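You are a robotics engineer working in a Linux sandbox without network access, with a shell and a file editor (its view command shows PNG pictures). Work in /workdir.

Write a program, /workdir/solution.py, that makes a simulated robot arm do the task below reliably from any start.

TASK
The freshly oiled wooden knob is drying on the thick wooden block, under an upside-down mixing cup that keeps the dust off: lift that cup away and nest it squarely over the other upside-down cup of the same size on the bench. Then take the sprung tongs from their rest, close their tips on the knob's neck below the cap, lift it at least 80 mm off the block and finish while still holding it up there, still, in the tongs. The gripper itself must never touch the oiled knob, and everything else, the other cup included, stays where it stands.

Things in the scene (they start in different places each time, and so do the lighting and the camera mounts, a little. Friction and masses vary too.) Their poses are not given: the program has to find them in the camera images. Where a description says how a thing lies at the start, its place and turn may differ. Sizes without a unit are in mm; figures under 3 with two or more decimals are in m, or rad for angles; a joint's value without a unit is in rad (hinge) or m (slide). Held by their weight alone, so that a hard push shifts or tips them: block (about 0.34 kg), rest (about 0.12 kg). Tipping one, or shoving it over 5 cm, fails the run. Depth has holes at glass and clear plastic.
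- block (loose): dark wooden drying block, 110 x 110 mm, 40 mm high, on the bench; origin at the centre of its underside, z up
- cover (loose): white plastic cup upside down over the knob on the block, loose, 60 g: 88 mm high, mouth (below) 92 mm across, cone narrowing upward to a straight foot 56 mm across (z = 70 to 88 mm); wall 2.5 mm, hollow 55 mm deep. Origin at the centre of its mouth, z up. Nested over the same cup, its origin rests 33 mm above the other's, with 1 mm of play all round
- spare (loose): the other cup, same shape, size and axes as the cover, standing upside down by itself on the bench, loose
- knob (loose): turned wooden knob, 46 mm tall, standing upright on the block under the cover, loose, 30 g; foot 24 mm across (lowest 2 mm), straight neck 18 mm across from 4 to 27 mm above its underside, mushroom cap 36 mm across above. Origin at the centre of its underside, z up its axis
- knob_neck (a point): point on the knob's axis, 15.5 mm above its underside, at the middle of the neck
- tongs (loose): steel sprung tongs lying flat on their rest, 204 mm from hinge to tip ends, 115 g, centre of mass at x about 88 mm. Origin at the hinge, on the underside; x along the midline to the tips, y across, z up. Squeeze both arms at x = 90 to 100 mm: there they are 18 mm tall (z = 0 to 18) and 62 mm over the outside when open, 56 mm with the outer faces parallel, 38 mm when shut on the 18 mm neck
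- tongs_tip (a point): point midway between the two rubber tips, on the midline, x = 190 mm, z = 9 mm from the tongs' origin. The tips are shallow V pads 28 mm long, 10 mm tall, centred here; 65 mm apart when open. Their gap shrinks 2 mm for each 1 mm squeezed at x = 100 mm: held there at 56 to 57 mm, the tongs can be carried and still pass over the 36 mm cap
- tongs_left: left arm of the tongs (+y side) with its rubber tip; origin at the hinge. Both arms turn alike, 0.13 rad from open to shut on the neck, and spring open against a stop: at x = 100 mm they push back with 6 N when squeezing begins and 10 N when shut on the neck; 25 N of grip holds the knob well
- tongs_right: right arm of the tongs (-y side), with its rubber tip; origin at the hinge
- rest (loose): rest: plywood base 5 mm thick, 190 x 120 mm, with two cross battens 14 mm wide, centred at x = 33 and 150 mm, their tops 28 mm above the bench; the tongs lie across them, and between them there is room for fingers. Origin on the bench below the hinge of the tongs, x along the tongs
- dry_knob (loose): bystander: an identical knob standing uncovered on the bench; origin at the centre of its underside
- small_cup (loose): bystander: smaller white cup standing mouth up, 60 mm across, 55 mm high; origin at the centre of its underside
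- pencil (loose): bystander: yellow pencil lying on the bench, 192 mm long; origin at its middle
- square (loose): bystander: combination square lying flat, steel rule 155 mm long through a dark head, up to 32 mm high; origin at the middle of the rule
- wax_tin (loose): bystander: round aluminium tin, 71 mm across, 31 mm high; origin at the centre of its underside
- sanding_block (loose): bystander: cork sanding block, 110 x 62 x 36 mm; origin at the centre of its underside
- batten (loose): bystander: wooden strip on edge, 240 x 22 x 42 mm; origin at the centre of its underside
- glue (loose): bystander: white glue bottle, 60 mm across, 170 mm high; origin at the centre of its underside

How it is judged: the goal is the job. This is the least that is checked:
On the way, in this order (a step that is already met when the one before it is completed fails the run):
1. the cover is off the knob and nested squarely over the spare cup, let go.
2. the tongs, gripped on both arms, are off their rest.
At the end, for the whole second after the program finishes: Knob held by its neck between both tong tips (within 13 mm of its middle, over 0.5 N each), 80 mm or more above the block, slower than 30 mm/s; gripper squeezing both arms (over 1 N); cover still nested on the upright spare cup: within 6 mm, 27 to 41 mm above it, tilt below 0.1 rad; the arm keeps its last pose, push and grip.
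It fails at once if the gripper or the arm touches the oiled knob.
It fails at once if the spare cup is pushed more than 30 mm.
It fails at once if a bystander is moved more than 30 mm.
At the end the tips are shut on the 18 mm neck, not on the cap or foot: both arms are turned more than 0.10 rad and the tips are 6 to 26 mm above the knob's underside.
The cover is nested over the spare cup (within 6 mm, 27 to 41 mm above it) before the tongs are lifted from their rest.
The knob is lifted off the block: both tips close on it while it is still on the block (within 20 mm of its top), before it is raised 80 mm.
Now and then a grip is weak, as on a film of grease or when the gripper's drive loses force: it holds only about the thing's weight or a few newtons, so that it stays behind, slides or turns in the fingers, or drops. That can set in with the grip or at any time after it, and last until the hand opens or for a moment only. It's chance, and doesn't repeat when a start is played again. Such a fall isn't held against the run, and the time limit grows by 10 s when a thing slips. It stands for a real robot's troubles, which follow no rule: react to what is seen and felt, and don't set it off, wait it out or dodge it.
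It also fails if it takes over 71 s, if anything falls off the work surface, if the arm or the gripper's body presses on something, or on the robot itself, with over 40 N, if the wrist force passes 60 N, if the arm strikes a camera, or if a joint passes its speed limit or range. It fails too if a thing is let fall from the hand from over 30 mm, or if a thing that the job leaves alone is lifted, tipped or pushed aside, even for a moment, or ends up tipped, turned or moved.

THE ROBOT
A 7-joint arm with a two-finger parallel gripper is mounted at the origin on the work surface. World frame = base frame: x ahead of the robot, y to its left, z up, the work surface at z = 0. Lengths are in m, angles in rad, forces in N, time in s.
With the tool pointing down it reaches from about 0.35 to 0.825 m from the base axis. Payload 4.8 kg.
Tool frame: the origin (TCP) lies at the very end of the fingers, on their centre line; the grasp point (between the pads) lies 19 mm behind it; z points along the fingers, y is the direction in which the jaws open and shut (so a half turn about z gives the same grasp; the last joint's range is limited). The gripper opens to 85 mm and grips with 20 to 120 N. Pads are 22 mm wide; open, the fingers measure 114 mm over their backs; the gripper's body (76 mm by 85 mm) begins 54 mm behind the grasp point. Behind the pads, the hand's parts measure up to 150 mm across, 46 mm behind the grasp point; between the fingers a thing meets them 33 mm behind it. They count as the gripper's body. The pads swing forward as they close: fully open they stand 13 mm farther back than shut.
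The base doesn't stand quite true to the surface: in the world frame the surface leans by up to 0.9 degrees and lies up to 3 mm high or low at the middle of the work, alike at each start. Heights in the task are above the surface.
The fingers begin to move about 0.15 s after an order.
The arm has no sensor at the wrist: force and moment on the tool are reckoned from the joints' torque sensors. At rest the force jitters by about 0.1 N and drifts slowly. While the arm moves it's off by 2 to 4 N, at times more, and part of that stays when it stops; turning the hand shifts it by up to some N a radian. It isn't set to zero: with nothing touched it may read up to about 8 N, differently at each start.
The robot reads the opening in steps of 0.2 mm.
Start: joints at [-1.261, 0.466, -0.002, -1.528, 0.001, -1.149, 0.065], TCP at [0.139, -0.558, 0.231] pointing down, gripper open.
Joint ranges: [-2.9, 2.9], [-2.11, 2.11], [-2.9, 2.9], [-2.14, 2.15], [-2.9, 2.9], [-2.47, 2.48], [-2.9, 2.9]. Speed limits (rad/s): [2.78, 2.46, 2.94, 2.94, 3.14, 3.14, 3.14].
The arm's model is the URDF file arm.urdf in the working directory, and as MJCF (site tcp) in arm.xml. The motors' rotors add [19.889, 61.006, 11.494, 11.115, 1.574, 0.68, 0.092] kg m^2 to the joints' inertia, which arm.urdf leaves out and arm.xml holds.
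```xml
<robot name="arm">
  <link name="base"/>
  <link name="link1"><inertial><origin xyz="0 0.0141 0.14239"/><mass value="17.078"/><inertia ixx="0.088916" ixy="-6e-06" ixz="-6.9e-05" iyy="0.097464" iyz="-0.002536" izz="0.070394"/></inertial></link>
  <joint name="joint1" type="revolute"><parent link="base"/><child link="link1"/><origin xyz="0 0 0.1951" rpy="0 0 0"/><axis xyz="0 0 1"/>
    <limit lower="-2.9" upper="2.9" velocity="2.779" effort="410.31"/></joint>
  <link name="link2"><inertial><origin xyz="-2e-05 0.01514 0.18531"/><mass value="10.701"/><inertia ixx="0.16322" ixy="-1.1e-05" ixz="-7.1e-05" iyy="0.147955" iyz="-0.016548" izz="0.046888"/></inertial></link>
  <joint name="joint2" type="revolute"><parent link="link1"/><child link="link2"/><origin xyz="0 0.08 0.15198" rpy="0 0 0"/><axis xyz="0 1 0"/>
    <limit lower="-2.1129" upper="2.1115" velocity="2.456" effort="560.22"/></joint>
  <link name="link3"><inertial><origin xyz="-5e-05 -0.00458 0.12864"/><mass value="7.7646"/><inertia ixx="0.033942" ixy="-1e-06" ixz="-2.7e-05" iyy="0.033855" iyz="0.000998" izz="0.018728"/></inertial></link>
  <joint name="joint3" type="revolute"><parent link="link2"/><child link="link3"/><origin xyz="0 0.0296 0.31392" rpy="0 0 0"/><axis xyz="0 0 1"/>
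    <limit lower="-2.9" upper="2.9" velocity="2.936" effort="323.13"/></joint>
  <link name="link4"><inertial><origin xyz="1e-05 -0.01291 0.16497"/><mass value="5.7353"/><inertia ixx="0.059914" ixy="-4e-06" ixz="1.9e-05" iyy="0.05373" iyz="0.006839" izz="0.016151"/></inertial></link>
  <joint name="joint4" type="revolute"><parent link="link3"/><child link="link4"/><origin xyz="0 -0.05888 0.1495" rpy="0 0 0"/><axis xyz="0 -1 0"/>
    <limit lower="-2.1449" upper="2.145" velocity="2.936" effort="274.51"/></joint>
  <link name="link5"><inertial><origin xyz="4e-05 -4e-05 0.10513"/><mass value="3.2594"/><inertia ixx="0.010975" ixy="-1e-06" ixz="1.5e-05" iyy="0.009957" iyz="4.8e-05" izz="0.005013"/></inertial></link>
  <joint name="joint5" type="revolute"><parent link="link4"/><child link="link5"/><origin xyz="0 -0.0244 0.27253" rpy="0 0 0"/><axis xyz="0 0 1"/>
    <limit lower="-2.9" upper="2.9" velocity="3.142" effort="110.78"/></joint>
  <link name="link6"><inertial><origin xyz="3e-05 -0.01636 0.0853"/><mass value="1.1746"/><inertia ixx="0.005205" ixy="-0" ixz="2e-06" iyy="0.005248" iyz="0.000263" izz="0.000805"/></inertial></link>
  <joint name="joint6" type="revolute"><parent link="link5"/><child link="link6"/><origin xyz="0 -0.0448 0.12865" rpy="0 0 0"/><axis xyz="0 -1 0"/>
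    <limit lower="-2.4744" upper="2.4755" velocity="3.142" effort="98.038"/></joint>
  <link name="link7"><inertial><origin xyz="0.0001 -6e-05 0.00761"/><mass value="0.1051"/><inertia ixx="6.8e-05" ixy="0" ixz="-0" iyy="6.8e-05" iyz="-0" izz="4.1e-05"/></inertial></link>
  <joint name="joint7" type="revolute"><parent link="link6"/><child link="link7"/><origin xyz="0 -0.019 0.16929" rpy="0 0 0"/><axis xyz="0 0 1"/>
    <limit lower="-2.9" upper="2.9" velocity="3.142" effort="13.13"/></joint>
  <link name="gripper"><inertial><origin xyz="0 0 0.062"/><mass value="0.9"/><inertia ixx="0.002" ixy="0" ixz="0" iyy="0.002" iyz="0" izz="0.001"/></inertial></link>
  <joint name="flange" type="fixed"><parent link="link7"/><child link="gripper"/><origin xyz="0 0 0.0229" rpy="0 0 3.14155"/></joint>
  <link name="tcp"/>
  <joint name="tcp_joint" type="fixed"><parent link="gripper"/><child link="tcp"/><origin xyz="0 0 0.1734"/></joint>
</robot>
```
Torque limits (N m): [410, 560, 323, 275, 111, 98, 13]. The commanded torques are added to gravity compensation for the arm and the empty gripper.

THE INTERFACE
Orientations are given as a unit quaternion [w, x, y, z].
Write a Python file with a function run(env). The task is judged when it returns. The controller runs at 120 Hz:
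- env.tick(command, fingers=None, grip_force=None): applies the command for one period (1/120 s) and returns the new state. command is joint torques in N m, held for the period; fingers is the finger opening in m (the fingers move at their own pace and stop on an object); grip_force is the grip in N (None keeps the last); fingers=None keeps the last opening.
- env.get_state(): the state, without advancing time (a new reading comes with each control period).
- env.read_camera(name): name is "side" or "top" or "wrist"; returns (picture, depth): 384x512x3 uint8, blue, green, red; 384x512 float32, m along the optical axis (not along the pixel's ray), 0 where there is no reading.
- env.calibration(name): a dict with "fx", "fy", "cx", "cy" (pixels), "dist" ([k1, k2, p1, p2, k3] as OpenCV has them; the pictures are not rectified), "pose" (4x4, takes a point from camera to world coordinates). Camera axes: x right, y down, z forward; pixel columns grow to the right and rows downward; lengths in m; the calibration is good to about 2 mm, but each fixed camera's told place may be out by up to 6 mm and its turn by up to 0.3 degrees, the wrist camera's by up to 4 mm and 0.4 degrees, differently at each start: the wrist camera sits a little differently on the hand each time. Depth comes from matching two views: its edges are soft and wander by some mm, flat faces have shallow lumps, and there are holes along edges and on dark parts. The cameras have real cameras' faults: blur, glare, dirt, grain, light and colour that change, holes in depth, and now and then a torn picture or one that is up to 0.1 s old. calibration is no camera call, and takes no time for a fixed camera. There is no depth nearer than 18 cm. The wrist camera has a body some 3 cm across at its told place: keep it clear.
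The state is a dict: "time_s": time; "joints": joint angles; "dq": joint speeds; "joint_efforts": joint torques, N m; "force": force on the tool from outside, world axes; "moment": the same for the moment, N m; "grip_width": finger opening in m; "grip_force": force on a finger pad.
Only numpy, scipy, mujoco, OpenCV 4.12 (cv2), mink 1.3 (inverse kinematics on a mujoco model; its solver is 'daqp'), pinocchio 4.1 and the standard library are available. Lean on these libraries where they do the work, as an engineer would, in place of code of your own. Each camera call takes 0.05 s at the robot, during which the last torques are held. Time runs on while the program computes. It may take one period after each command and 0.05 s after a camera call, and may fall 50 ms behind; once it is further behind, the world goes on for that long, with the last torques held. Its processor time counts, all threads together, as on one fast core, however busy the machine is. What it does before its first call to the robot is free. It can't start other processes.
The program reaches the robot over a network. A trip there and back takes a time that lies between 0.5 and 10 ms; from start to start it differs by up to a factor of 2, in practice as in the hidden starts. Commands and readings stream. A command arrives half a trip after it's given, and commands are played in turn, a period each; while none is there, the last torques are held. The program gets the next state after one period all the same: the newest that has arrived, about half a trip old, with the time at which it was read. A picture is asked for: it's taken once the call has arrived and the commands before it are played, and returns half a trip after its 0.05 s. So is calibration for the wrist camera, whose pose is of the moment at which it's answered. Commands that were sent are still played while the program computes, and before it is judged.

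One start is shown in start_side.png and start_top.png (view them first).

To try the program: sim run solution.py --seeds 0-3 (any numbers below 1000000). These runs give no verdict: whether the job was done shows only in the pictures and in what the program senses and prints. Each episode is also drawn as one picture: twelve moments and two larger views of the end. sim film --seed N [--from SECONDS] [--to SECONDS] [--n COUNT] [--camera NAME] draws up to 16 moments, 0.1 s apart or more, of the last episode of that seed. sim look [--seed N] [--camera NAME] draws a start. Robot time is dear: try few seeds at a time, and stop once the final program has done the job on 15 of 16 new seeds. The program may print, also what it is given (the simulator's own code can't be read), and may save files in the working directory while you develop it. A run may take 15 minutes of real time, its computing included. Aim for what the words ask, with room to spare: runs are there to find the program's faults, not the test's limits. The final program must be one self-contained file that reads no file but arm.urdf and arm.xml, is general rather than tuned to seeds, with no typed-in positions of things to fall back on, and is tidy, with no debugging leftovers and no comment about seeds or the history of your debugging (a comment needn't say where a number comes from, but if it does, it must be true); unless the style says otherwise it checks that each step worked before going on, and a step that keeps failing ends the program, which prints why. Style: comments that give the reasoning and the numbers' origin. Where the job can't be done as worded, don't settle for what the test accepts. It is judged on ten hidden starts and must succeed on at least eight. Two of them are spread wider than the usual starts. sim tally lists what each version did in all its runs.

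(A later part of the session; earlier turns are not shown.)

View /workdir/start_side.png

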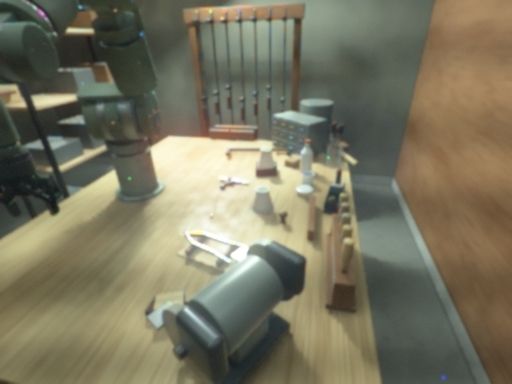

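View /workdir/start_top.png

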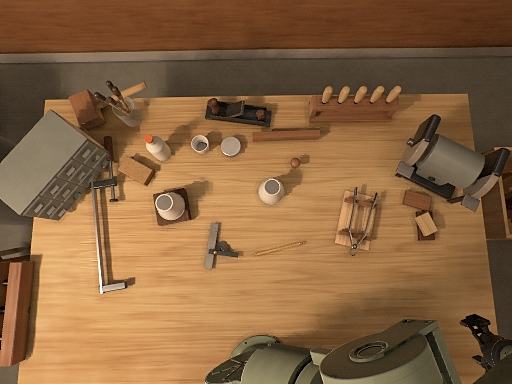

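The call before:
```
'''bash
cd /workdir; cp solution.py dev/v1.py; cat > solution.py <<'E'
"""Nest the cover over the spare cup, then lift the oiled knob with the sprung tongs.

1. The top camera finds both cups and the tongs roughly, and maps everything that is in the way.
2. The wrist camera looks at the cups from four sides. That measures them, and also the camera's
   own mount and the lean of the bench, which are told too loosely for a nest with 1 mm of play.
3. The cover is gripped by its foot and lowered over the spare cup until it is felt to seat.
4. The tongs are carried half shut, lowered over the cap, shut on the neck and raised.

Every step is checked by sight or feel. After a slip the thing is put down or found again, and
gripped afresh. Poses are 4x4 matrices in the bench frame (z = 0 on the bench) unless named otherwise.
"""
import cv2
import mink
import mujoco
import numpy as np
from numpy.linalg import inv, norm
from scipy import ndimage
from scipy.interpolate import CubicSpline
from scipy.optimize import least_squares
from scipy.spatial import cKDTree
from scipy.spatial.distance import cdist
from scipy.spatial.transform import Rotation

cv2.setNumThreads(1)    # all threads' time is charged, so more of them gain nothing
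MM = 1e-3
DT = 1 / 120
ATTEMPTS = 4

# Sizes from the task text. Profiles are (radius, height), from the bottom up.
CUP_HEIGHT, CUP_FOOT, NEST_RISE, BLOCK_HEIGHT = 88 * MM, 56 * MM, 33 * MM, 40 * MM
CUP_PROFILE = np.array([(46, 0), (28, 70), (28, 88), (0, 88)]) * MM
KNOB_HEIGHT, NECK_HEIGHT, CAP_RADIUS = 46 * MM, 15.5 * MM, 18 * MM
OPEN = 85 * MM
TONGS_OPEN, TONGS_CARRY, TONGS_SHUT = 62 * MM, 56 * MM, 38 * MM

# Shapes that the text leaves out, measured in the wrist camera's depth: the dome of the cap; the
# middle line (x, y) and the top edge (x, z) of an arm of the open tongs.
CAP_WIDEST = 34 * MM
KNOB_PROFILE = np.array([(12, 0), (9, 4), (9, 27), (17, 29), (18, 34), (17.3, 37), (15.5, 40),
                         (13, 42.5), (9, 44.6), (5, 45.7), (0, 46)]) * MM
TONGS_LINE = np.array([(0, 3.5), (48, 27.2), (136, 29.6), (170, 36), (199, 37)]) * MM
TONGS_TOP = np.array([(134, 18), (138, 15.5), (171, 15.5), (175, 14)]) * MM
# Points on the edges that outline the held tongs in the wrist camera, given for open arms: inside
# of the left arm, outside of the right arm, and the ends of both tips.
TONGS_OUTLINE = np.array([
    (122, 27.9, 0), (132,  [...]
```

        spline = CubicSpline(knots, path)
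        sweep = np.abs(spline(np.linspace(0, 1, 40), 1))
        distance = norm(goal[:3, 3] - start[:3, 3])
        # A minimum-jerk move peaks at 1.875 d/T in speed and 5.77 d/T^2 in acceleration. A joint's
        # sweep counts as a distance on a lever of 0.25 m.
        duration = max(0.3, 1.875 * distance / speed, 1.875 * (sweep / (0.75 * self.SPEED_LIMIT)).max(),
                       np.sqrt(5.77 * max(distance, 0.25 * sweep.max()) / accel))
        self.hold(2 * DT)
        x, rate, stopped, last = 0.0, 1.0, False, self.time
        while x < 1 and rate > 0:
            stopped = stopped or bool(stop and stop())
            if stopped:
                rate = max(0.0, rate - DT / brake)
            x, last = min(1.0, x + rate * min(self.time - last, 3 * DT) / duration), self.time
            s = x ** 3 * (10 - 15 * x + 6 * x * x)
            slope = 30 * (x * (1 - x)) ** 2 / duration
            ds = slope * rate
            dds = 60 * x * (1 - x) * (1 - 2 * x) * (rate / duration) ** 2 - stopped * slope / brake
            self.tick(spline(s), spline(s, 1) * ds, spline(s, 2) * ds * ds + spline(s, 1) * dds)
        return not stopped

    def lower(self, goal, speed=0.1, force=7.0):
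        """Move down, but halt and return False on meeting something. The force reading wanders by
        some newtons, so only its rise over the last quarter second counts."""
        def met():
            return np.mean(self.upward_forces[-2:]) - np.mean(self.upward_forces[:12]) > force
        self.upward_forces = self.upward_forces[-1:] * 36
        return self.move(goal, speed, stop=met, brake=max(DT, 0.3 * speed))

    def ease_fingers(self, width, seconds):
        """Change the opening gently. The arm takes up the pads' swing, so that they don't press
        what they hold down on to its support."""
        start, home = self.width, self.target
        per_metre = (self.solve(backed(self.hand(), MM), home) - self.solve(self.hand(), home)) / MM
        times = np.arange(0, seconds + self.FINGER_DELAY + 0.05, DT)
        orders = np.interp(times, (0, seconds), (start, width))
        back = pad_setback(start) - pad_setback(np.interp(times - self.FINGER_DELAY, times, orders))
        back = ndimage.gaussian_filter1d(back, 3, mode='nearest')
        rate = np.gradient(back, DT)
        for self.fingers, s, v, a in zip(orders, back, rate, np.gradient(rate, DT)):
            self.tick(home + per_metre * s, per_metre * v, per_metre * a)

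    def set_fingers(self, width):
        """Order an opening (0 to grip with full force) and wait until the fingers stand."""
        self.fingers = width
        self.hold(self.FINGER_DELAY + 0.05)
        for _ in range(30):
            before = self.width
            self.hold(0.06)
            if abs(self.width - before) < 0.3 * MM:
                break


# ---------------------------------------------------------------- perception

class Camera:
    """Only depth is used: unlike colour, it doesn't change with the light."""

    def __init__(self, env, name):
        self.env, self.name = env, name
        told = env.calibration(name)
        self.told_pose, self.dist = told['pose'], told['dist']
        self.matrix = np.array([[told['fx'], 0, told['cx']], [0, told['fy'], told['cy']], [0, 0, 1]])
        self.rays = self.rays_through(np.mgrid[:384, :512][::-1].reshape(2, -1).T)

    def rays_through(self, pixels):
        rays = cv2.undistortPoints(pixels[:, None].astype(np.float32), self.matrix, self.dist)[:, 0]
        return np.c_[rays, np.ones(len(rays))]

    def project(self, points):
        return cv2.projectPoints(points, np.zeros(3), np.zeros(3), self.matrix, self.dist)[0][:, 0]

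    def depth(self, count):
        """Median of the valid readings in `count` pictures; 0 where there is none."""
        depths = np.sort([self.env.read_camera(self.name)[1] for _ in range(count)], axis=0)
        middle = count - 1 - (depths > 0).sum(0) // 2
        return np.take_along_axis(depths, middle[None], 0)[0]

    def points(self, count=1):
        depth = self.depth(count).ravel()
        return self.rays[depth > 0] * depth[depth > 0, None]

    def too_near(self):
        """Mask of what is nearer than depth can be read. Its top and right edges are the thing's
        true outline; on the left, the shadow of the second view adds to it."""
        holes = (self.depth(3) == 0).astype(np.uint8)
        return cv2.morphologyEx(holes, cv2.MORPH_OPEN, np.ones((3, 3), np.uint8)) > 0


def fit_bench(points):
    """The frame of the plane that most points near z = 0 lie on, and those points."""
    points = thin(points, 6000)
    terms = np.c_[points[:, :2], np.ones(len(points))]
    plane = np.zeros(3)
    for band in (25, 12, 6, 3):
        on = np.abs(points[:, 2] - terms @ plane) < band * MM
        if on.sum() < 300:
            raise Failure('the bench is not in view')
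        plane = np.linalg.lstsq(terms[on], points[on, 2], rcond=None)[0]
    return pose_of((0, 0, plane[2]), lean_to(np.r_[-plane[:2], 1])), points[on]


class HeightMap:
    """Greatest height seen in each cell of a grid; used to find things roughly."""

    def __init__(self, points, centre, half_size, cell):
        self.cell, corner = cell, np.asarray(centre[:2]) - half_size
        shape = (2 * np.ones(2) * half_size / cell).astype(int)
        index = np.rint((points[:, :2] - corner) / cell).astype(int)
        inside = ((index >= 0) & (index < shape)).all(1)
        z = np.full(shape, -1.0)
        np.maximum.at(z, tuple(index[inside].T), points[inside, 2])
        self.seen = z > -0.02
        self.z = np.where(self.seen, z, 0).astype(np.float32)
        self.xy = corner + cell * np.moveaxis(np.indices(shape), 0, -1)
        self.workable = np.abs(norm(self.xy, axis=2) - np.mean(REACH)) < 0.3

    def best(self, score):
        peak = np.unravel_index(np.where(self.workable, score, -9).argmax(), score.shape)
        return score[peak], self.xy[peak]

    def ring_share(self, flags, inner, outer):
        """For each cell, the share of the cells seen in a ring around it that are flagged."""
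        n = int(outer / self.cell) + 1
        r = np.hypot(*np.mgrid[-n:n + 1, -n:n + 1]) * self.cell
        ring = ((r >= inner) & (r <= outer)).astype(np.float32)
        seen, flagged = (cv2.filter2D(f.astype(np.float32), -1, ring) for f in (self.seen, flags & self.seen))
        return flagged / np.maximum(seen, 0.5 * ring.sum())

    def find_cup(self, top):
        """Score (up to 1) and place of a flat disc at height `top`, with nothing tall around it."""
        score = (self.ring_share(np.abs(self.z - top) < 10 * MM, 0, 24 * MM)
                 - 3 * self.ring_share(self.z > top + 15 * MM, 0, 50 * MM)
                 - 2 * self.ring_share(self.z > top - 30 * MM, 44 * MM, 60 * MM))
        return self.best(ndimage.gaussian_filter(score, 1))

    def find_tongs(self, with_rest):
        """Score and pose of the best match of the tongs' two arms to the narrow ridges in the map.
        From afar the arms are faint, so the rest's battens are matched along with them."""
        filled = np.where(self.seen, self.z, ndimage.median_filter(self.z, 3))
        size = int(24 * MM / self.cell) | 1
        ridge = cv2.morphologyEx(filled, cv2.MORPH_TOPHAT, np.ones((size, size), np.uint8))
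        ridge = np.clip(ridge / (20 * MM if with_rest else 12 * MM), 0, 1)
        lines = [TONGS_LINE, TONGS_LINE * (1, -1)]
        if with_rest:
            ridge *= cv2.dilate(filled, np.ones((3, 3), np.uint8)) < 65 * MM
            lines += [np.array([(x, -55), (x, 55)]) * MM for x in (33, 150)]
        n, middle, found = int(0.125 / self.cell), np.array([0.1, 0]), []
        for yaw in np.arange(-np.pi, np.pi, np.pi / 30):
            turn = pose(yaw=yaw)[:2, :2]
            drawn = [np.rint(16 * (n + (line - middle) @ turn.T / self.cell))[:, ::-1].astype(np.int32)
                     for line in lines]
            stroke = cv2.polylines(np.zeros((2 * n + 1,) * 2, np.float32), drawn, False, 1.0, shift=4)
            narrow, wide = (cv2.GaussianBlur(stroke, (0, 0), blur * MM / self.cell) for blur in (2.5, 10))
            match = cv2.filter2D(ridge, -1, (narrow - wide) / stroke.sum(), borderType=cv2.BORDER_CONSTANT)
            score, xy = self.best(match)
            found.append((score, pose(np.r_[xy - turn @ middle, 0], yaw)))
        return max(found, key=lambda f: f[0])


def refine(T, residuals, free, scale):
    """Robust least-squares update of a pose; `free` picks from its (x, y, z, rx, ry, rz)."""
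    def moved(p):
        step = np.zeros(6)
        step[list(free)] = p
        return T @ pose_of(step[:3], step[3:] / 0.05)   # a turn counts by its effect 50 mm out
    fit = least_squares(lambda p: residuals(moved(p)), np.zeros(len(free)), loss='cauchy', f_scale=scale,
                        x_scale=MM, max_nfev=10, ftol=1e-4)
    return moved(fit.x)


def turned_offset(points, T, profile):
    """Distance of points from the surface of a round thing at pose T."""
    local = apply(inv(T), points)
    return line_offset(np.c_[np.hypot(local[:, 0], local[:, 1]), local[:, 2]], profile)


def fit_turned(points, T, profile, bands, free=(0, 1, 2)):
    """Fit a round thing to the points within ever narrower bands (mm) of it. None if it isn't there."""
    points = near(points, apply(T, (0, 0, profile[-1, 1] / 2)), 0.07)
    for band in bands:
        # The lowest part is left out, as it merges with whatever the thing stands on.
        chosen = points[(apply(inv(T), points)[:, 2] > (band + 2) * MM) & (points[:, 2] > 6 * MM)]
        chosen = thin(chosen, 2400)
        chosen = thin(chosen[np.abs(turned_offset(chosen, T, profile)) < band * MM], 800)
        if len(chosen) < 60:
            return None
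        T = refine(T, lambda X: turned_offset(chosen, X, profile), free, band * MM / 4)
    return T if np.median(np.abs(turned_offset(chosen, T, profile))) < 0.9 * MM else None


def fit_upright(points, xy, base, profile):
    """Pose of a round thing standing near `xy` at height `base`, or None."""
    height = profile[-1, 1]
    points = near(points, xy, 0.12)
    for radius in (50 * MM, 40 * MM):
        crown = near(points, xy, radius)
        crown = crown[np.abs(crown[:, 2] - base - height) < 7 * MM]
        if len(crown) < 80:
            return None
        xy = crown[:, :2].mean(0)
    T = fit_turned(points, pose(np.r_[xy, np.percentile(crown[:, 2], 70) - height]), profile, (6, 3))
    if T is None or abs(T[2, 3] - base) > 5 * MM:
        return None
    # A leaning or lying thing can match in part, but then much of its top is off the surface.
    top = near(points, T[:2, 3], profile[:, 0].max() * 0.55)
    top = thin(top[top[:, 2] > base + height / 2], 400)
    return T if len(top) > 30 and np.mean(np.abs(turned_offset(top, T, profile)) < 2 * MM) > 0.8 else None


def fit_fallen_cup(blob):
    """Pose of a cup lying any way, from the points on it, or None."""
    sample = thin(blob, 250)
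    axes = [pose(yaw=yaw, pitch=pitch) for pitch in (0.35, 0.8, 1.3, 1.77, 2.8)
            for yaw in np.arange(12) * np.pi / 6]
    # The side that is seen lies about 20 mm above the cup's middle.
    guesses = [pose(sample.mean(0) - (0, 0, 0.02)) @ R @ pose((0, 0, -0.04)) for R in axes]

    def misfit(T):
        return np.minimum(np.abs(turned_offset(sample, T, CUP_PROFILE)), 8 * MM).mean()

    def settle(T):
        for scale in (6 * MM, 1.5 * MM):
            T = refine(T, lambda X: turned_offset(sample, X, CUP_PROFILE), range(5), scale)
        return T
    best = min(map(settle, sorted(guesses, key=misfit)[:14]), key=misfit)
    return best if misfit(best) < 2.5 * MM else None


def fit_held_cup(points, in_hand):
    """Pose of the gripped cover in the hand, from points in the tool frame; None if it isn't there.
    Only its lowest third is far enough from the camera to be seen. The pads let it slide and swing
    in just one plane, and what the points leave open is taken to be as it was gripped."""
    local = apply(inv(in_hand), points)
    chosen = thin(points[within(local, np.zeros(2), 0.065) & (np.abs(local[:, 2] - 0.02) < 0.036)], 500)
    if len(chosen) < 60:
        return None

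    def moved(p):
        return pose((p[0], 0, p[1]), pitch=p[2]) @ in_hand
    fit = least_squares(lambda p: np.r_[turned_offset(chosen, moved(p), CUP_PROFILE), p * (0.8, 0.2, 0.01)],
                        np.zeros(3), loss='soft_l1', f_scale=0.7 * MM, x_scale=(MM, MM, 0.02), max_nfev=20)
    return moved(fit.x) if np.median(np.abs(fit.fun)) < MM else None


def tongs_offsets(points, T):
    """How far points lie beside and above the top edges of the open tongs at pose T."""
    x, y, z = apply(inv(T), points).T
    return line_offset(np.c_[x, np.abs(y)], TONGS_LINE), z - np.interp(x, *TONGS_TOP.T)


def fit_tongs(points, guess):
    """Full pose of the open tongs from a guess of their place and yaw, or None."""
    points = near(points, apply(guess, (0.1, 0, 0)), 0.125)
    points = points[points[:, 2] > 9 * MM]
    # First their plane, from the crest of each 15 mm stretch of each arm.
    local = apply(inv(guess), points[np.abs(tongs_offsets(points, guess)[0]) < 7 * MM])
    crest = []
    for x in np.arange(10, 200, 15) * MM:
        for side in (1, -1):
            part = local[(np.abs(local[:, 0] - x) < 7.5 * MM) & (local[:, 1] * side > 0)]
            if len(part) > 5:
                underside = np.percentile(part[:, 2], 85) - np.interp(x, *TONGS_TOP.T)
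                crest.append((x, np.median(part[:, 1]), underside))
    if len(crest) < 14:
        return None
    crest = np.array(crest)
    plane = least_squares(lambda p: crest[:, :2] @ p[:2] + p[2] - crest[:, 2],
                          [0, 0, np.median(crest[:, 2])], loss='soft_l1', f_scale=MM).x
    T = guess @ pose_of((0, 0, plane[2]), lean_to(np.r_[-plane[:2], 1]))
    for across, up in ((12, 5), (6, 3), (4, 2)):
        aside, above = tongs_offsets(points, T)
        chosen = thin(points[(np.abs(aside) < across * MM) & (np.abs(above) < up * MM)], 700)
        if len(chosen) < 150:
            return None
        T = refine(T, lambda X: np.concatenate(tongs_offsets(chosen, X)), range(6), across * MM / 2)
    # Each arm has ten stretches of 20 mm; a match to something else leaves many of them bare.
    x, y, _ = apply(inv(T), chosen).T
    return T if len(np.unique((x // 0.02).clip(0, 9) + 10 * (y > 0))) >= 16 else None


def fit_held_tongs(camera, mask, in_camera, width):
    """How far the tips (x, y, z in the tongs' frame) are from where they would be with the tongs at
    the pose `in_camera`, going by their outline. None if the outline is nowhere near."""
    distance = ndimage.distance_transform_edt(~mask) - ndimage.distance_transform_edt(mask)
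    x, y, z = TONGS_OUTLINE.T
    turn = (TONGS_OPEN - width) / 0.2 * np.sign(y)      # each arm gives half, 100 mm from the hinge
    outline = np.c_[x + turn * y, y - turn * x, z]
    share = ((x - TONGS_GRIP_X) / (TONGS_PINCH[0] - TONGS_GRIP_X))[:, None]

    def pixels_off(shift):
        shifted = outline + shift * np.c_[np.ones_like(share), share, share]
        u, v = camera.project(apply(in_camera, shifted)).T
        return ndimage.map_coordinates(distance, [v, u], order=1, mode='nearest')
    fit = least_squares(lambda p: pixels_off((p - 1) * MM), np.ones(3), loss='soft_l1', diff_step=0.1)
    return (fit.x - 1) * MM if np.percentile(np.abs(fit.fun), 80) < 1.5 else None


def fit_held_cap(camera, mask, expected):
    """Middle of the held knob's cap in the camera frame, from its round outline, or None."""
    u, v = camera.project(expected[None])[0]
    radius = camera.matrix[1, 1] * CAP_RADIUS / expected[2]
    rows, columns = np.nonzero(mask[:, :-1] & ~mask[:, 1:])
    edge = np.c_[columns + 0.5, rows]
    # The upper right quarter and a little more: lower down, the tongs' arm joins the outline.
    edge = edge[(np.hypot(*(edge - (u, v)).T) < 1.6 * radius) & (edge[:, 0] > u) & (edge[:, 1] < v + 0.3 * radius)]
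    if len(edge) < 20:
        return None
    rays = camera.rays_through(edge)
    rays /= norm(rays, axis=1, keepdims=True)
    fit = least_squares(lambda p: np.r_[norm(np.cross(rays, p), axis=1) - CAP_RADIUS, 0.02 * (p - expected)],
                        expected, loss='cauchy', f_scale=0.5 * MM, x_scale=MM)
    return fit.x if np.median(np.abs(fit.fun)) < 0.6 * MM else None


def calibrate(views, mount, bench):
    """Correct the wrist camera's mount and the bench frame, so that every view shows the bench at
    z = 0 and each cup in one place. A view is (TCP in the world, bench points, cup's name, cup's top),
    with its points in the camera frame. Turning the hand brings out the mount's sideways error, and
    leaning it the error along the fingers."""
    def corrected(p):
        return mount @ pose_of(p[:3], p[3:6]), bench @ pose_of((0, 0, p[6]), (p[7], p[8], 0))

    def residuals(p):
        new_mount, new_bench = corrected(p)
        out, tops = [p[:3] / (4 * MM), p[3:6] / np.radians(0.4)], {}    # the stated tolerances
        for tcp, floor, name, top in views:
            camera = inv(new_bench) @ tcp @ new_mount
            out.append(apply(camera, floor)[:, 2] / MM)
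            tops.setdefault(name, []).append(apply(camera, top))
        out += [(seen - np.mean(seen, 0)).ravel() / (0.3 * MM) for seen in tops.values()]
        return np.concatenate(out)
    return corrected(least_squares(residuals, np.zeros(9), x_scale=MM).x)


# ---------------------------------------------------------------- keeping clear
# What moves is a set of balls (x, y, z, radius); what stands is a set of columns (x, y, height).

def hand_balls(width):
    w = width / 2 / MM
    finger = [(0, w + 7, -16, 13), (0, w + 10, -38, 16), (0, w + 12, -66, 22), (0, 20, -80, 30)]
    camera = [(84, 17, -140, 25), (84, -30, -140, 25)]
    body = [(0, 0, -125, 55), (0, 0, -230, 65), (0, 0, -360, 90)]
    return np.array(finger + [(x, -y, z, r) for x, y, z, r in finger] + camera + body) * MM


EMPTY_HAND = hand_balls(OPEN)
CUP_BALLS = np.array([(r * np.cos(a), r * np.sin(a), 10, 10)
                      for r, n in ((37, 12), (16, 5)) for a in np.arange(n) * 2 * np.pi / n]) * MM
TONGS_BALLS = np.array([(x, side * np.interp(x, (0, 48, 200), (0, 24, 30)), 9, 9)
                        for x in range(-25, 201, 20) for side in (1, -1)]) * MM


def loaded_hand(balls, in_hand, width):
    return np.r_[hand_balls(width), np.c_[apply(in_hand, balls[:, :3]), balls[:, 3]]]


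def clearance(columns, balls, T):
    centres = apply(T, balls[:, :3])
    columns = near(columns, T[:2, 3], 0.12 + norm(centres[:, :2] - T[:2, 3], axis=1).max())
    if not len(columns):
        return 1.0
    aside = cdist(centres[:, :2], columns[:, :2], 'sqeuclidean')
    above = np.maximum(centres[:, 2:] - columns[:, 2], 0)
    return (np.sqrt((aside + above ** 2).min(1)) - balls[:, 3]).min()


def pillar(xy, radius, height):
    return np.array([(xy[0] + r * np.cos(a), xy[1] + r * np.sin(a), height)
                     for r in (radius / 2, radius) for a in np.arange(16) * np.pi / 8])


def in_reach(T):
    return REACH[0] < norm(T[:2, 3]) < REACH[1] and abs(split_hand(T)[6] - bearing(T[:2, 3])) < 2.6


# ---------------------------------------------------------------- the job

def cup_hold(yaw, lean=0.0):
    """Pose of the finger ends in a cup's frame. They stop 2 mm short of the cone, so that the pads
    lie on the straight foot; leaning, they reach past the axis and stand higher to the same end."""
    return pose(yaw=yaw) @ pose((-10 * MM * np.sin(lean), 0, 72 * MM + 8 * MM * abs(np.sin(lean))),
                                pitch=lean) @ DOWN


class Job:
    def __init__(self, env):
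        self.arm = Arm(env)
        self.top, self.wrist = Camera(env, 'top'), Camera(env, 'wrist')
        self.mount = inv(self.arm.tcp_in_world(self.arm.state['joints'])) @ self.wrist.told_pose
        self.cover = self.spare = self.tongs = None     # poses as last seen
        self.block = None                               # middle of its top, where the cover stood
        self.columns = None
        self.cover_lost_at = self.tongs_lost_at = None

    def say(self, text):
        print(f'{self.arm.time:5.1f} s  {text}')

    # ---- looking and getting about

    def camera_pose(self):
        return inv(self.arm.bench) @ self.arm.tcp_in_world(self.arm.state['joints']) @ self.mount

    def look(self, count=1):
        self.arm.park()
        return apply(self.camera_pose(), self.wrist.points(count))

    def measure(self, find):
        """The pose that `find` gets from two wrist pictures that agree, so that no torn one is
        trusted; or None."""
        found = []
        for _ in range(4):
            T = find(self.look())
            if T is not None:
                if any(norm(T[:3, 3] - other[:3, 3]) < 1.5 * MM for other in found):
                    return T
                found.append(T)
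        return None

    def view(self, spot, yaw=None, pitch=0.0, depth=0.225):
        """Bring `spot` into the wrist picture at `depth`, a little above its middle: the fingers
        hide the lower third, and there is no depth nearer than 0.18 m."""
        T = pose(yaw=bearing(spot) if yaw is None else yaw, pitch=pitch) @ DOWN
        T[:3, 3] = spot - apply(T @ self.mount, (0, -0.2 * depth, depth))
        radius = norm(T[:2, 3])
        T[:2, 3] *= np.clip(radius, REACH[0] + 0.02, REACH[1] - 0.03) / radius
        while clearance(self.columns, EMPTY_HAND, T) < 20 * MM:
            T = raised(T, 10 * MM)
        self.travel(T)

    def travel(self, goal, balls=EMPTY_HAND, **motion):
        """Go to a tool pose, straight if that is clear, else up and over as low as is clear."""
        start = self.arm.hand()
        for z in min(start[2, 3], goal[2, 3]) + np.arange(0, 0.25, 0.012):
            a, b = (raised(T, max(0, z - T[2, 3])) for T in (start, goal))
            # The margin covers the top camera's errors in the map.
            if all(clearance(self.columns, balls, T) > 15 * MM for T in hand_path(a, b, 0.03, 0.4)):
                legs = [a] * int(z > start[2, 3]) + [b] + [goal] * int(z > goal[2, 3])
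                return all(self.arm.move(T, **motion) for T in legs)
        raise Failure('there is no clear way across the bench')

    def around(self, xy, radius):
        """The obstacles, but for those within `radius` of `xy`."""
        return self.columns[~within(self.columns, xy, radius)]

    def newcomers(self, points, rise):
        """The points that stand more than `rise` above all that the map has at their place."""
        points = thin(points[points[:, 2] > rise], 20000)
        gap, index = cKDTree(self.columns[:, :2]).query(points[:, :2], k=6, distance_upper_bound=10 * MM)
        mapped = np.r_[self.columns[:, 2], 0][index].max(1)
        return points[points[:, 2] > mapped + rise]

    def let_go(self):
        """Open the hand and rise clear of what it held."""
        self.arm.set_fingers(OPEN)
        self.arm.move(backed(self.arm.hand(), 0.04))

    # ---- finding things

    def survey(self):
        """Find the cups and the tongs to about a centimetre, and map the obstacles."""
        side = np.cross(self.arm.hand()[:3, 3], (0, 0, 1))
        for _ in range(ATTEMPTS):
            points = apply(self.top.told_pose, self.top.points(3))
            self.arm.bench, _ = fit_bench(points)
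            points = apply(inv(self.arm.bench), points)
            # The arm itself is in the picture: high up, and beside the line from its base to its hand.
            on_arm = (points[:, 2] > 0.35) | (np.abs(points @ side) < 0.2 * norm(side))
            heights = HeightMap(points[~on_arm], (0.53, 0), np.array([0.42, 0.72]), 4 * MM)
            cover_score, cover = heights.find_cup(BLOCK_HEIGHT + CUP_HEIGHT)
            spare_score, spare = heights.find_cup(CUP_HEIGHT)
            tongs_score, self.tongs = heights.find_tongs(with_rest=True)
            self.say(f'survey scores: cover {cover_score:.2f}, spare {spare_score:.2f}, tongs {tongs_score:.2f}')
            if min(cover_score, spare_score) > 0.4 and tongs_score > 0.12:
                break
        else:
            raise Failure('the top camera does not show both cups and the tongs')
        self.cover, self.spare = pose(np.r_[cover, BLOCK_HEIGHT]), pose(np.r_[spare, 0])
        self.tongs[2, 3] = 28 * MM
        z = cv2.dilate(cv2.medianBlur(heights.z, 3), np.ones((3, 3), np.uint8))[::2, ::2]
        self.columns = np.c_[heights.xy[::2, ::2][z > 15 * MM], z[z > 15 * MM]]

    def sight_cup(self, name, yaw, pitch):
        """One view of a cup, as `calibrate` wants it."""
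        rough = getattr(self, name)
        self.view(apply(rough, (0, 0, CUP_HEIGHT)), yaw, pitch)
        # The mount isn't corrected yet, so the cup is fitted square to the bench as this view has it.
        level, floor = fit_bench(self.look(2))
        cup = self.measure(lambda points: fit_upright(apply(inv(level), points), rough[:2, 3], rough[2, 3],
                                                      CUP_PROFILE))
        if cup is None:
            raise Failure(f'the wrist camera does not find the {name} where the top camera shows it')
        floor = apply(inv(level), thin(floor, 60)) * (1, 1, 0)
        to_camera = inv(self.camera_pose()) @ level
        return (self.arm.tcp_in_world(self.arm.state['joints']), apply(to_camera, floor), name,
                apply(to_camera @ cup, (0, 0, CUP_HEIGHT)))

    def measure_cups(self):
        to_spare, to_cover = bearing(self.spare[:2, 3]), bearing(self.cover[:2, 3])
        views = [self.sight_cup('spare', to_spare - 1.2, 0), self.sight_cup('spare', to_spare + 1.2, 0),
                 self.sight_cup('cover', to_cover, 0.4), self.sight_cup('cover', to_cover, 0)]
        self.mount, self.arm.bench = calibrate(views, self.mount, self.arm.bench)
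        tops = np.array([apply(inv(self.arm.bench) @ tcp @ self.mount, top) for tcp, _, _, top in views])
        disagreement = max(norm(tops[0] - tops[1]), norm(tops[2] - tops[3]))
        if disagreement > 2.5 * MM:
            raise Failure(f'the views of the cups disagree by {disagreement / MM:.1f} mm')
        self.say(f'cups measured; the views agree within {disagreement / MM:.1f} mm')
        rough = self.cover[:2, 3]
        self.spare, self.cover = (pose(pair.mean(0) - (0, 0, CUP_HEIGHT)) for pair in (tops[:2], tops[2:]))
        self.block = self.cover[:3, 3].copy()
        # The top camera is out by about as much everywhere as it is at the cover.
        self.columns[:, :2] += self.block[:2] - rough
        self.tongs[:2, 3] += self.block[:2] - rough
        # The map is to show the block as it will be, with only the knob on it.
        on_block = within(self.columns, self.block, 70 * MM)
        self.columns[on_block, 2] = np.minimum(self.columns[on_block, 2], BLOCK_HEIGHT)
        self.columns = np.r_[self.columns, pillar(self.block, 25 * MM, BLOCK_HEIGHT + KNOB_HEIGHT),
                             pillar(self.block, 50 * MM, BLOCK_HEIGHT)]

    def find_cover(self):
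        """Look down from high up on where the cover was lost, then measure it from near."""
        for spot in (self.cover_lost_at, self.spare[:2, 3], self.block[:2]):
            self.view(np.r_[spot, 0], depth=0.45)
            new = self.newcomers(self.look(2), 15 * MM)
            cells = HeightMap(new, spot, 0.5, 8 * MM)
            labels, count = ndimage.label(cells.seen)
            sizes = ndimage.sum_labels(cells.seen, labels, np.arange(count) + 1)
            for label in np.argsort(-sizes)[:3] + 1:
                if sizes[label - 1] < 25:       # less than the cup's foot alone covers
                    break
                rough = fit_fallen_cup(near(new, cells.xy[labels == label].mean(0), 0.07))
                if rough is not None:
                    self.view(apply(rough, (0, 0, CUP_HEIGHT / 2)), depth=0.27)
                    cover = self.measure(lambda points: fit_turned(points, rough, CUP_PROFILE, (8, 3), range(5)))
                    if cover is not None:
                        self.cover = pose_of(cover[:3, 3], lean_to(cover[:3, 2]))
                        self.cover_lost_at = None
                        self.say(f'cover found at {cover[:3, 3].round(3)}, tilted {tilt(cover):.2f} rad')
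                        return
        raise Failure('the cover cannot be found again')

    def find_knob(self):
        self.view(self.block + (0, 0, KNOB_HEIGHT), depth=0.21)

        def find(points):
            above = near(points, self.block, 0.07)
            above = above[np.abs(above[:, 2] - BLOCK_HEIGHT - KNOB_HEIGHT) < 7 * MM]
            if len(above):
                return fit_upright(points, np.median(above[:, :2], 0), BLOCK_HEIGHT, KNOB_PROFILE)
        knob = self.measure(find)
        if knob is None:
            raise Failure('the knob is not standing on the block')
        return knob

    def find_tongs(self):
        if self.tongs_lost_at is not None:
            self.view(np.r_[self.tongs_lost_at, 0], depth=0.42)
            _, self.tongs = HeightMap(self.look(3), self.tongs_lost_at, 0.3, 3 * MM).find_tongs(False)
            self.tongs[2, 3] = 20 * MM
            self.tongs_lost_at = None
        middle = apply(self.tongs, (0.105, 0, 0.018))
        for depth in (0.24, 0.28):
            self.view(middle, self.view_yaw(middle, bearing(self.tongs[:2, 0])), depth=depth)
            _, rough = HeightMap(self.look(2), middle, 0.16, 2.5 * MM).find_tongs(False)
            tongs = self.measure(lambda points: fit_tongs(points, rough))
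            if tongs is not None:
                self.tongs = tongs
                self.say(f'tongs at {tongs[:3, 3].round(3)}, yaw {bearing(tongs[:2, 0]):.2f}, tilt {tilt(tongs):.2f}')
                return
        self.tongs_lost_at = middle[:2]
        raise Setback('the tongs are not where they were expected')

    @staticmethod
    def view_yaw(spot, wanted):
        return bearing(spot) + np.clip(wrap(wanted - bearing(spot)), -2.4, 2.4)

    # ---- the cover

    def is_nested(self):
        """Stricter than the task's 6 mm, 27 to 41 mm and 0.1 rad."""
        offset = (self.cover - self.spare)[:3, 3]
        return norm(offset[:2]) < 4 * MM and abs(offset[2] - NEST_RISE) < 3 * MM and tilt(self.cover) < 0.07

    def plan_cover(self):
        """Choose the hold on the cover, and the hand's yaw over the spare cup, with the most room.
        A cup that has fallen over is taken at a slant, which shares its turn between the two ends."""
        seat = raised(self.spare, NEST_RISE)
        leans = (0.0,) if tilt(self.cover) < 0.5 else (-0.95, -0.75, -0.5, 0.0, 0.5, 0.75, 0.95)

        def ranked(cup, holds, prefer):
            columns = self.around(apply(cup, (0, 0, CUP_HEIGHT / 2)), 60 * MM)
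            merits = []
            for hold in holds:
                T = tool_pose(cup @ cup_hold(*hold), OPEN)
                split = split_hand(T)
                lowest = (apply(T, EMPTY_HAND[:, :3])[:, 2] - EMPTY_HAND[:, 3]).min()
                room = min(clearance(columns, EMPTY_HAND, T), 2 * lowest, 30 * MM)
                usable = room > 2 * MM and norm(split[3:6]) < 1.0 and abs(split[6] - bearing(T[:2, 3])) < 2.6
                if usable:
                    merits.append((room - 4 * MM * abs(wrap(split[6] - prefer)) - 5 * MM * abs(hold[1]), hold, T))
            for _, hold, T in sorted(merits, key=lambda m: -m[0]):
                if all(self.arm.solve(X, self.arm.target) is not None for X in (T, raised(T, 0.1))):
                    yield hold
        ahead = bearing(self.cover[:2, 3])
        yaws = ahead + np.arange(32) * np.pi / 16
        for yaw, lean in ranked(self.cover, [(yaw, lean) for yaw in yaws for lean in leans], ahead):
            for seat_yaw, _ in ranked(seat, [(yaw, lean) for yaw in yaws], bearing(seat[:2, 3])):
                return cup_hold(yaw, lean), seat @ pose(yaw=seat_yaw - yaw)
        raise Failure('there is no room to grip the cover where it lies')

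    def move_cover(self):
        arm = self.arm
        hold, seat = self.plan_cover()
        opening = CUP_FOOT + 16 * MM
        grasp = tool_pose(self.cover @ hold, opening)
        arm.grip, arm.fingers = CUP_GRIP, opening
        self.travel(backed(grasp, 0.04))
        if not arm.lower(grasp):
            raise Setback('the fingers met something on the way down to the cover')
        arm.ease_fingers(CUP_FOOT - 2 * MM, 0.35)
        arm.set_fingers(0)

        def dropped():
            return abs(arm.width - CUP_FOOT) > 5 * MM
        if dropped():
            raise Setback(f'the fingers shut to {arm.width / MM:.0f} mm, not on the foot of the cover')
        # Straight up until the mouth is 25 mm higher than the knob and the spare cup; then across.
        in_hand = inv(arm.hand()) @ self.cover
        hover = raised(seat, CUP_HEIGHT - NEST_RISE + 25 * MM)
        lowest = min(self.cover[2, 3], apply(self.cover, CUP_BALLS[:, :3])[:, 2].min() - 10 * MM)
        gently = dict(accel=1.2, stop=dropped)
        if not (arm.move(raised(arm.hand(), max(hover[2, 3] - lowest, 0.04)), **gently)
                and self.travel(hover @ inv(in_hand), loaded_hand(CUP_BALLS, in_hand, CUP_FOOT), **gently)):
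            raise Setback('the cover slipped from the fingers')
        seen = self.measure(lambda points: fit_held_cup(apply(inv(arm.hand()), points), in_hand))
        if dropped():
            raise Setback('the cover slipped from the fingers')
        if seen is not None:
            shift = (inv(in_hand) @ seen)[:3, 3]
            self.say(f'cover over the spare cup, shifted {(shift / MM).round(1)} mm in the hand')
            if norm(shift) > 2.5 * MM:      # less than that is within the error of this view
                in_hand = seen
                arm.move(hover @ inv(in_hand), speed=0.1)
        # The last 15 mm are slow: a cover that has slid in the fingers seats that much early.
        seated = seat @ inv(in_hand)
        if arm.lower(raised(seated, 15 * MM), speed=0.12):
            arm.lower(raised(seated, -3 * MM), speed=0.025, force=3.5)
        self.say(f'cover let go {(arm.hand() - seated)[2, 3] / MM:.1f} mm above its seat')
        arm.ease_fingers(opening, 0.25)
        arm.fingers = OPEN
        arm.move(backed(arm.hand(), 0.04))
        self.view(apply(seat, (0, 0, CUP_HEIGHT)), split_hand(arm.hand())[6])
        cover = self.measure(lambda points: fit_upright(points, seat[:2, 3], NEST_RISE, CUP_PROFILE))
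        if cover is None:
            raise Setback('the cover is not standing on the spare cup')
        self.cover = cover

    def nest_cover(self):
        for _ in range(ATTEMPTS):
            try:
                self.move_cover()
            except Setback as setback:
                self.say(str(setback))
                self.cover_lost_at = self.arm.hand()[:2, 3]
                self.let_go()
                self.find_cover()
            if self.is_nested():
                self.say(f'cover nested, {((self.cover - self.spare)[:3, 3] / MM).round(1)} mm from the spare cup')
                self.columns = np.r_[self.columns, pillar(self.spare[:2, 3], 32 * MM, CUP_HEIGHT + NEST_RISE),
                                     pillar(self.spare[:2, 3], 46 * MM, 60 * MM)]
                return
        raise Failure(f'the cover is not nested after {ATTEMPTS} attempts')

    # ---- the tongs and the knob

    def tongs_dropped(self):
        """Half shut, the fingers keep their opening with or without the tongs: only the spring tells."""
        return self.arm.pad_force < 1.0

    def pick_tongs(self, knob):
        """Grip the tongs half shut, and return their pose in the hand."""
        arm = self.arm
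        opening = TONGS_OPEN + 14 * MM
        # The finger ends go 5 mm below the tongs, or as far as what lies under the fingers allows.
        x, y, z = apply(inv(self.tongs), near(self.look(2), apply(self.tongs, (TONGS_GRIP_X, 0, 0)), 0.07)).T
        under = z[(np.abs(x - TONGS_GRIP_X) < 13 * MM) & (np.abs(np.abs(y) - 46 * MM) < 9 * MM)]
        depth = max(-5 * MM, np.percentile(under, 90) + 2.5 * MM) if len(under) > 30 else 3 * MM
        grasp = tool_pose(self.tongs @ pose((TONGS_GRIP_X, 0, depth)) @ DOWN, opening)
        knob_room = clearance(pillar(knob[:2, 3], CAP_RADIUS, BLOCK_HEIGHT + KNOB_HEIGHT), hand_balls(opening), grasp)
        if depth > 10 * MM or knob_room < 3 * MM:
            raise Failure('there is no room for the fingers beside the tongs')
        arm.grip, arm.fingers = TONGS_GRIP, opening
        self.travel(backed(grasp, 0.05))
        if not arm.lower(grasp):
            raise Setback('the fingers met something on the way down to the tongs')
        arm.ease_fingers(TONGS_CARRY, 0.5)
        arm.hold(0.1)
        return inv(arm.hand()) @ self.tongs

    def check_tongs(self, in_hand):
        """Where the tips are in the hand. Tongs that have moved in the fingers are in a weak grip."""
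        self.arm.park()
        shift = fit_held_tongs(self.wrist, self.wrist.too_near(), inv(self.mount) @ in_hand, self.arm.width)
        if shift is None or norm(shift) > 5 * MM or self.tongs_dropped():
            raise Setback(f'the tongs have slipped {shift}')
        self.say(f'tongs held, tips shifted {(shift / MM).round(1)} mm in the hand')
        return in_hand @ pose(shift)

    def plan_pinch(self, knob, in_hand):
        """The pose of the tongs, level and with the neck between their tips, that has the most room."""
        neck = apply(knob, (0, 0, NECK_HEIGHT))
        balls, columns = loaded_hand(TONGS_BALLS, in_hand, TONGS_CARRY), self.around(self.block, 90 * MM)

        def placed(turn):
            return pose(neck, bearing(neck) + turn) @ pose(-TONGS_PINCH)

        def merit(turn):
            T = placed(turn) @ inv(in_hand)
            return min(clearance(columns, balls, T), 30 * MM) - 4 * MM * abs(turn) - (not in_reach(T))
        turn = max(np.linspace(-2.2, 2.2, 45), key=merit)
        if merit(turn) < -4 * MM * abs(turn):
            raise Failure('there is no room to bring the tongs to the knob')
        return placed(turn)

    def knob_rise(self, expected):
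        """Height of the held knob's underside above the block, or None if it isn't in the tips.
        `expected` is the middle of its cap in the tool frame."""
        self.arm.park()
        cap = fit_held_cap(self.wrist, self.wrist.too_near(), apply(inv(self.mount), expected))
        if cap is None:
            return None
        shift = apply(self.mount, cap) - expected
        self.say(f'cap {(shift / MM).round(1)} {self.arm.width:.4f} {self.arm.pad_force:.1f}')
        if norm(shift) > 12 * MM:
            return None
        return apply(self.camera_pose(), cap)[2] - CAP_WIDEST - BLOCK_HEIGHT

    def pinch_and_lift(self, knob, in_hand):
        arm = self.arm
        gently = dict(accel=1.0, stop=self.tongs_dropped)
        pinch = self.plan_pinch(knob, in_hand)
        # The outline can only be checked with everything under the tips more than 0.18 m from the camera.
        if not arm.move(raised(arm.hand(), 0.095 - self.tongs[2, 3] + max(0, self.tongs[2, 3] - 0.03)), **gently):
            raise Setback('the tongs slipped from the fingers')
        self.check_tongs(in_hand)
        if not self.travel(raised(pinch, 0.09) @ inv(in_hand), loaded_hand(TONGS_BALLS, in_hand, TONGS_CARRY),
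                           **gently):
            raise Setback('the tongs slipped from the fingers')
        pinching = pinch @ inv(self.check_tongs(in_hand))
        if not arm.lower(pinching, speed=0.15, force=5.0) or self.tongs_dropped():
            raise Setback('the tongs did not get down over the knob')
        arm.ease_fingers(TONGS_SHUT - MM, 0.5)
        arm.set_fingers(0)

        def lost():
            # On the cap the fingers stay about 8 mm wider than on the neck; on nothing they go 8 mm on.
            return abs(arm.width - TONGS_SHUT + MM) > 3 * MM or arm.pad_force < 0.4 * TONGS_GRIP
        if lost():
            raise Setback(f'the tongs shut to {arm.width / MM:.0f} mm with {arm.pad_force:.0f} N, not on the neck')
        cap = apply(inv(arm.hand()) @ knob, (0, 0, CAP_WIDEST))
        low = arm.hand()
        if arm.move(raised(low, LIFT), accel=0.8, stop=lost):
            rise = self.knob_rise(cap)
            arm.hold(3 * DT)
            if rise is not None and rise > 88 * MM and not lost():
                self.say(f'done: the knob is held {rise / MM:.0f} mm above the block')
                return
        if abs(arm.width - TONGS_SHUT) < 4 * MM:
            arm.lower(low, force=5.0)       # it may still be in the tips: stand it on the block again
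        raise Setback('the knob slipped')

    def put_down_tongs(self, in_hand):
        """After a setback: free the knob, and if the tongs are still in the hand, lay them down."""
        arm = self.arm
        if arm.fingers < TONGS_CARRY:
            arm.ease_fingers(TONGS_CARRY, 0.4)
            arm.hold(0.1)
        if not self.tongs_dropped():
            berth = self.find_berth(in_hand) @ inv(in_hand)
            gently = dict(accel=1.0, stop=self.tongs_dropped)
            if self.travel(raised(berth, 0.06), loaded_hand(TONGS_BALLS, in_hand, TONGS_CARRY), **gently):
                arm.lower(berth, force=5.0)
        self.tongs = arm.hand() @ in_hand
        if self.tongs_dropped():
            self.tongs_lost_at = arm.hand()[:2, 3]
        self.let_go()

    def find_berth(self, in_hand):
        """The nearest pose for the tongs just above bare bench, or where they were picked up if
        the hand is still over that."""
        now = self.arm.hand() @ in_hand
        if norm((now - self.tongs)[:2, 3]) < 5 * MM:
            return self.tongs
        balls = loaded_hand(TONGS_BALLS, in_hand, OPEN)
        # The finger ends may stand up to 5 mm below the tongs, so these are let go 8 mm up.
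        middle, yaw = apply(now, (0.1, 0, 0)), bearing(now[:2, 0])
        for distance in np.arange(0, 0.4, 0.04):
            for angle in np.arange(12) * np.pi / 6:
                for turn in (0, 0.7, -0.7):
                    spot = (middle[0] + distance * np.cos(angle), middle[1] + distance * np.sin(angle), 8 * MM)
                    berth = pose(spot, yaw + turn) @ pose((-0.1, 0, 0))
                    T = berth @ inv(in_hand)
                    if in_reach(T) and clearance(self.columns, balls, T) > 25 * MM:
                        return berth
        raise Failure('there is no free place to lay the tongs down')

    def lift_knob(self):
        for _ in range(ATTEMPTS):
            knob, in_hand = self.find_knob(), None
            try:
                self.find_tongs()
                in_hand = self.pick_tongs(knob)
                self.pinch_and_lift(knob, in_hand)
                return
            except Setback as setback:
                self.say(str(setback))
                if in_hand is None:
                    self.let_go()
                else:
                    self.put_down_tongs(in_hand)
        raise Failure(f'the knob is not lifted after {ATTEMPTS} attempts')


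def run(env):
    job = Job(env)
    try:
        job.survey()
        job.measure_cups()
        job.nest_cover()
        job.lift_knob()
    except Failure as failure:
        job.say(f'stopped: {failure}')
        job.arm.hold(0.2)
E
bash dev/go.sh 0-3
```

```text
seed 0: ran (1.9 s, 0.24 s of it while the program computed)
  peaks (forces smoothed over 0.04 s; joint_speed as a share of its limit): {'wrist_N': 0.06, 'joint_speed': 0.0}
  printed:
      0.0 s  survey scores: cover 0.97, spare 0.96, tongs 0.31
      0.0 s  stopped: the arm cannot reach [ 0.246 -0.193  0.211]
    log data/r757030.pkl
seed 1: ran (29.8 s, 0.18 s of it while the program computed)
  peaks (forces smoothed over 0.04 s; joint_speed as a share of its limit): {'wrist_N': 8.6, 'joint_speed': 0.74}
  printed:
      0.0 s  survey scores: cover 0.95, spare 0.92, tongs 0.26
      8.1 s  cups measured; the views agree within 0.1 mm
     12.6 s  cover over the spare cup, shifted [ 0.8  0.5 -1.6] mm in the hand
     14.7 s  cover let go 0.1 mm above its seat
     16.3 s  cover nested, [-0.1 -0.5 33. ] mm from the spare cup
     19.5 s  tongs at [ 0.465 -0.244  0.028], yaw 0.38, tilt 0.02
     22.8 s  tongs held, tips shifted [-0.1 -0.6  0.8] mm in the hand
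     24.9 s  tongs held, tips shifted [-0.1 -0.7  0.8] mm in the hand
     28.2 s  cap [ 0.7 -0.7  3.5] 0.0373 35.2
     28.4 s  done: the knob is held 96 mm above the block
    log data/r023770.pkl
seed 2: ran (1.74 s, 0.08 s of it while the program computed)
  peaks (forces smoothed over 0.04 s; joint_speed as a share of its limit): {'wrist_N': 0.06, 'joint_speed': 0.0}
  printed:
      0.0 s  survey scores: cover 0.93, spare 0.95, tongs 0.27
      0.0 s  stopped: the arm cannot reach [ 0.254 -0.201  0.208]
    log data/r171085.pkl
seed 3: ran (30.05 s, 0.14 s of it while the program computed)
  peaks (forces smoothed over 0.04 s; joint_speed as a share of its limit): {'wrist_N': 6.36, 'joint_speed': 0.74}
  printed:
      0.0 s  survey scores: cover 0.94, spare 0.94, tongs 0.27
      8.0 s  cups measured; the views agree within 0.2 mm
     12.1 s  cover over the spare cup, shifted [ 0.9  0.3 -3.3] mm in the hand
     14.9 s  cover let go -3.0 mm above its seat
     16.5 s  cover nested, [-0.1 -0.3 33. ] mm from the spare cup
     19.0 s  tongs at [ 0.479 -0.187  0.028], yaw -0.54, tilt 0.03
     22.4 s  tongs held, tips shifted [-0.2 -0.2  1.9] mm in the hand
     25.1 s  tongs held, tips shifted [-0.2 -0.2  2. ] mm in the hand
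     28.5 s  cap [ 1.  -0.6  2.8] 0.0373 35.3
     28.7 s  done: the knob is held 97 mm above the block
    log data/r474692.pkl
seed 0 drawn, picture: /workdir/pics/film_8_0.png
seed 1 drawn, picture: /workdir/pics/film_8_1.png
seed 2 drawn, picture: /workdir/pics/film_8_2.png
seed 3 drawn, picture: /workdir/pics/film_8_3.png
4 run
```

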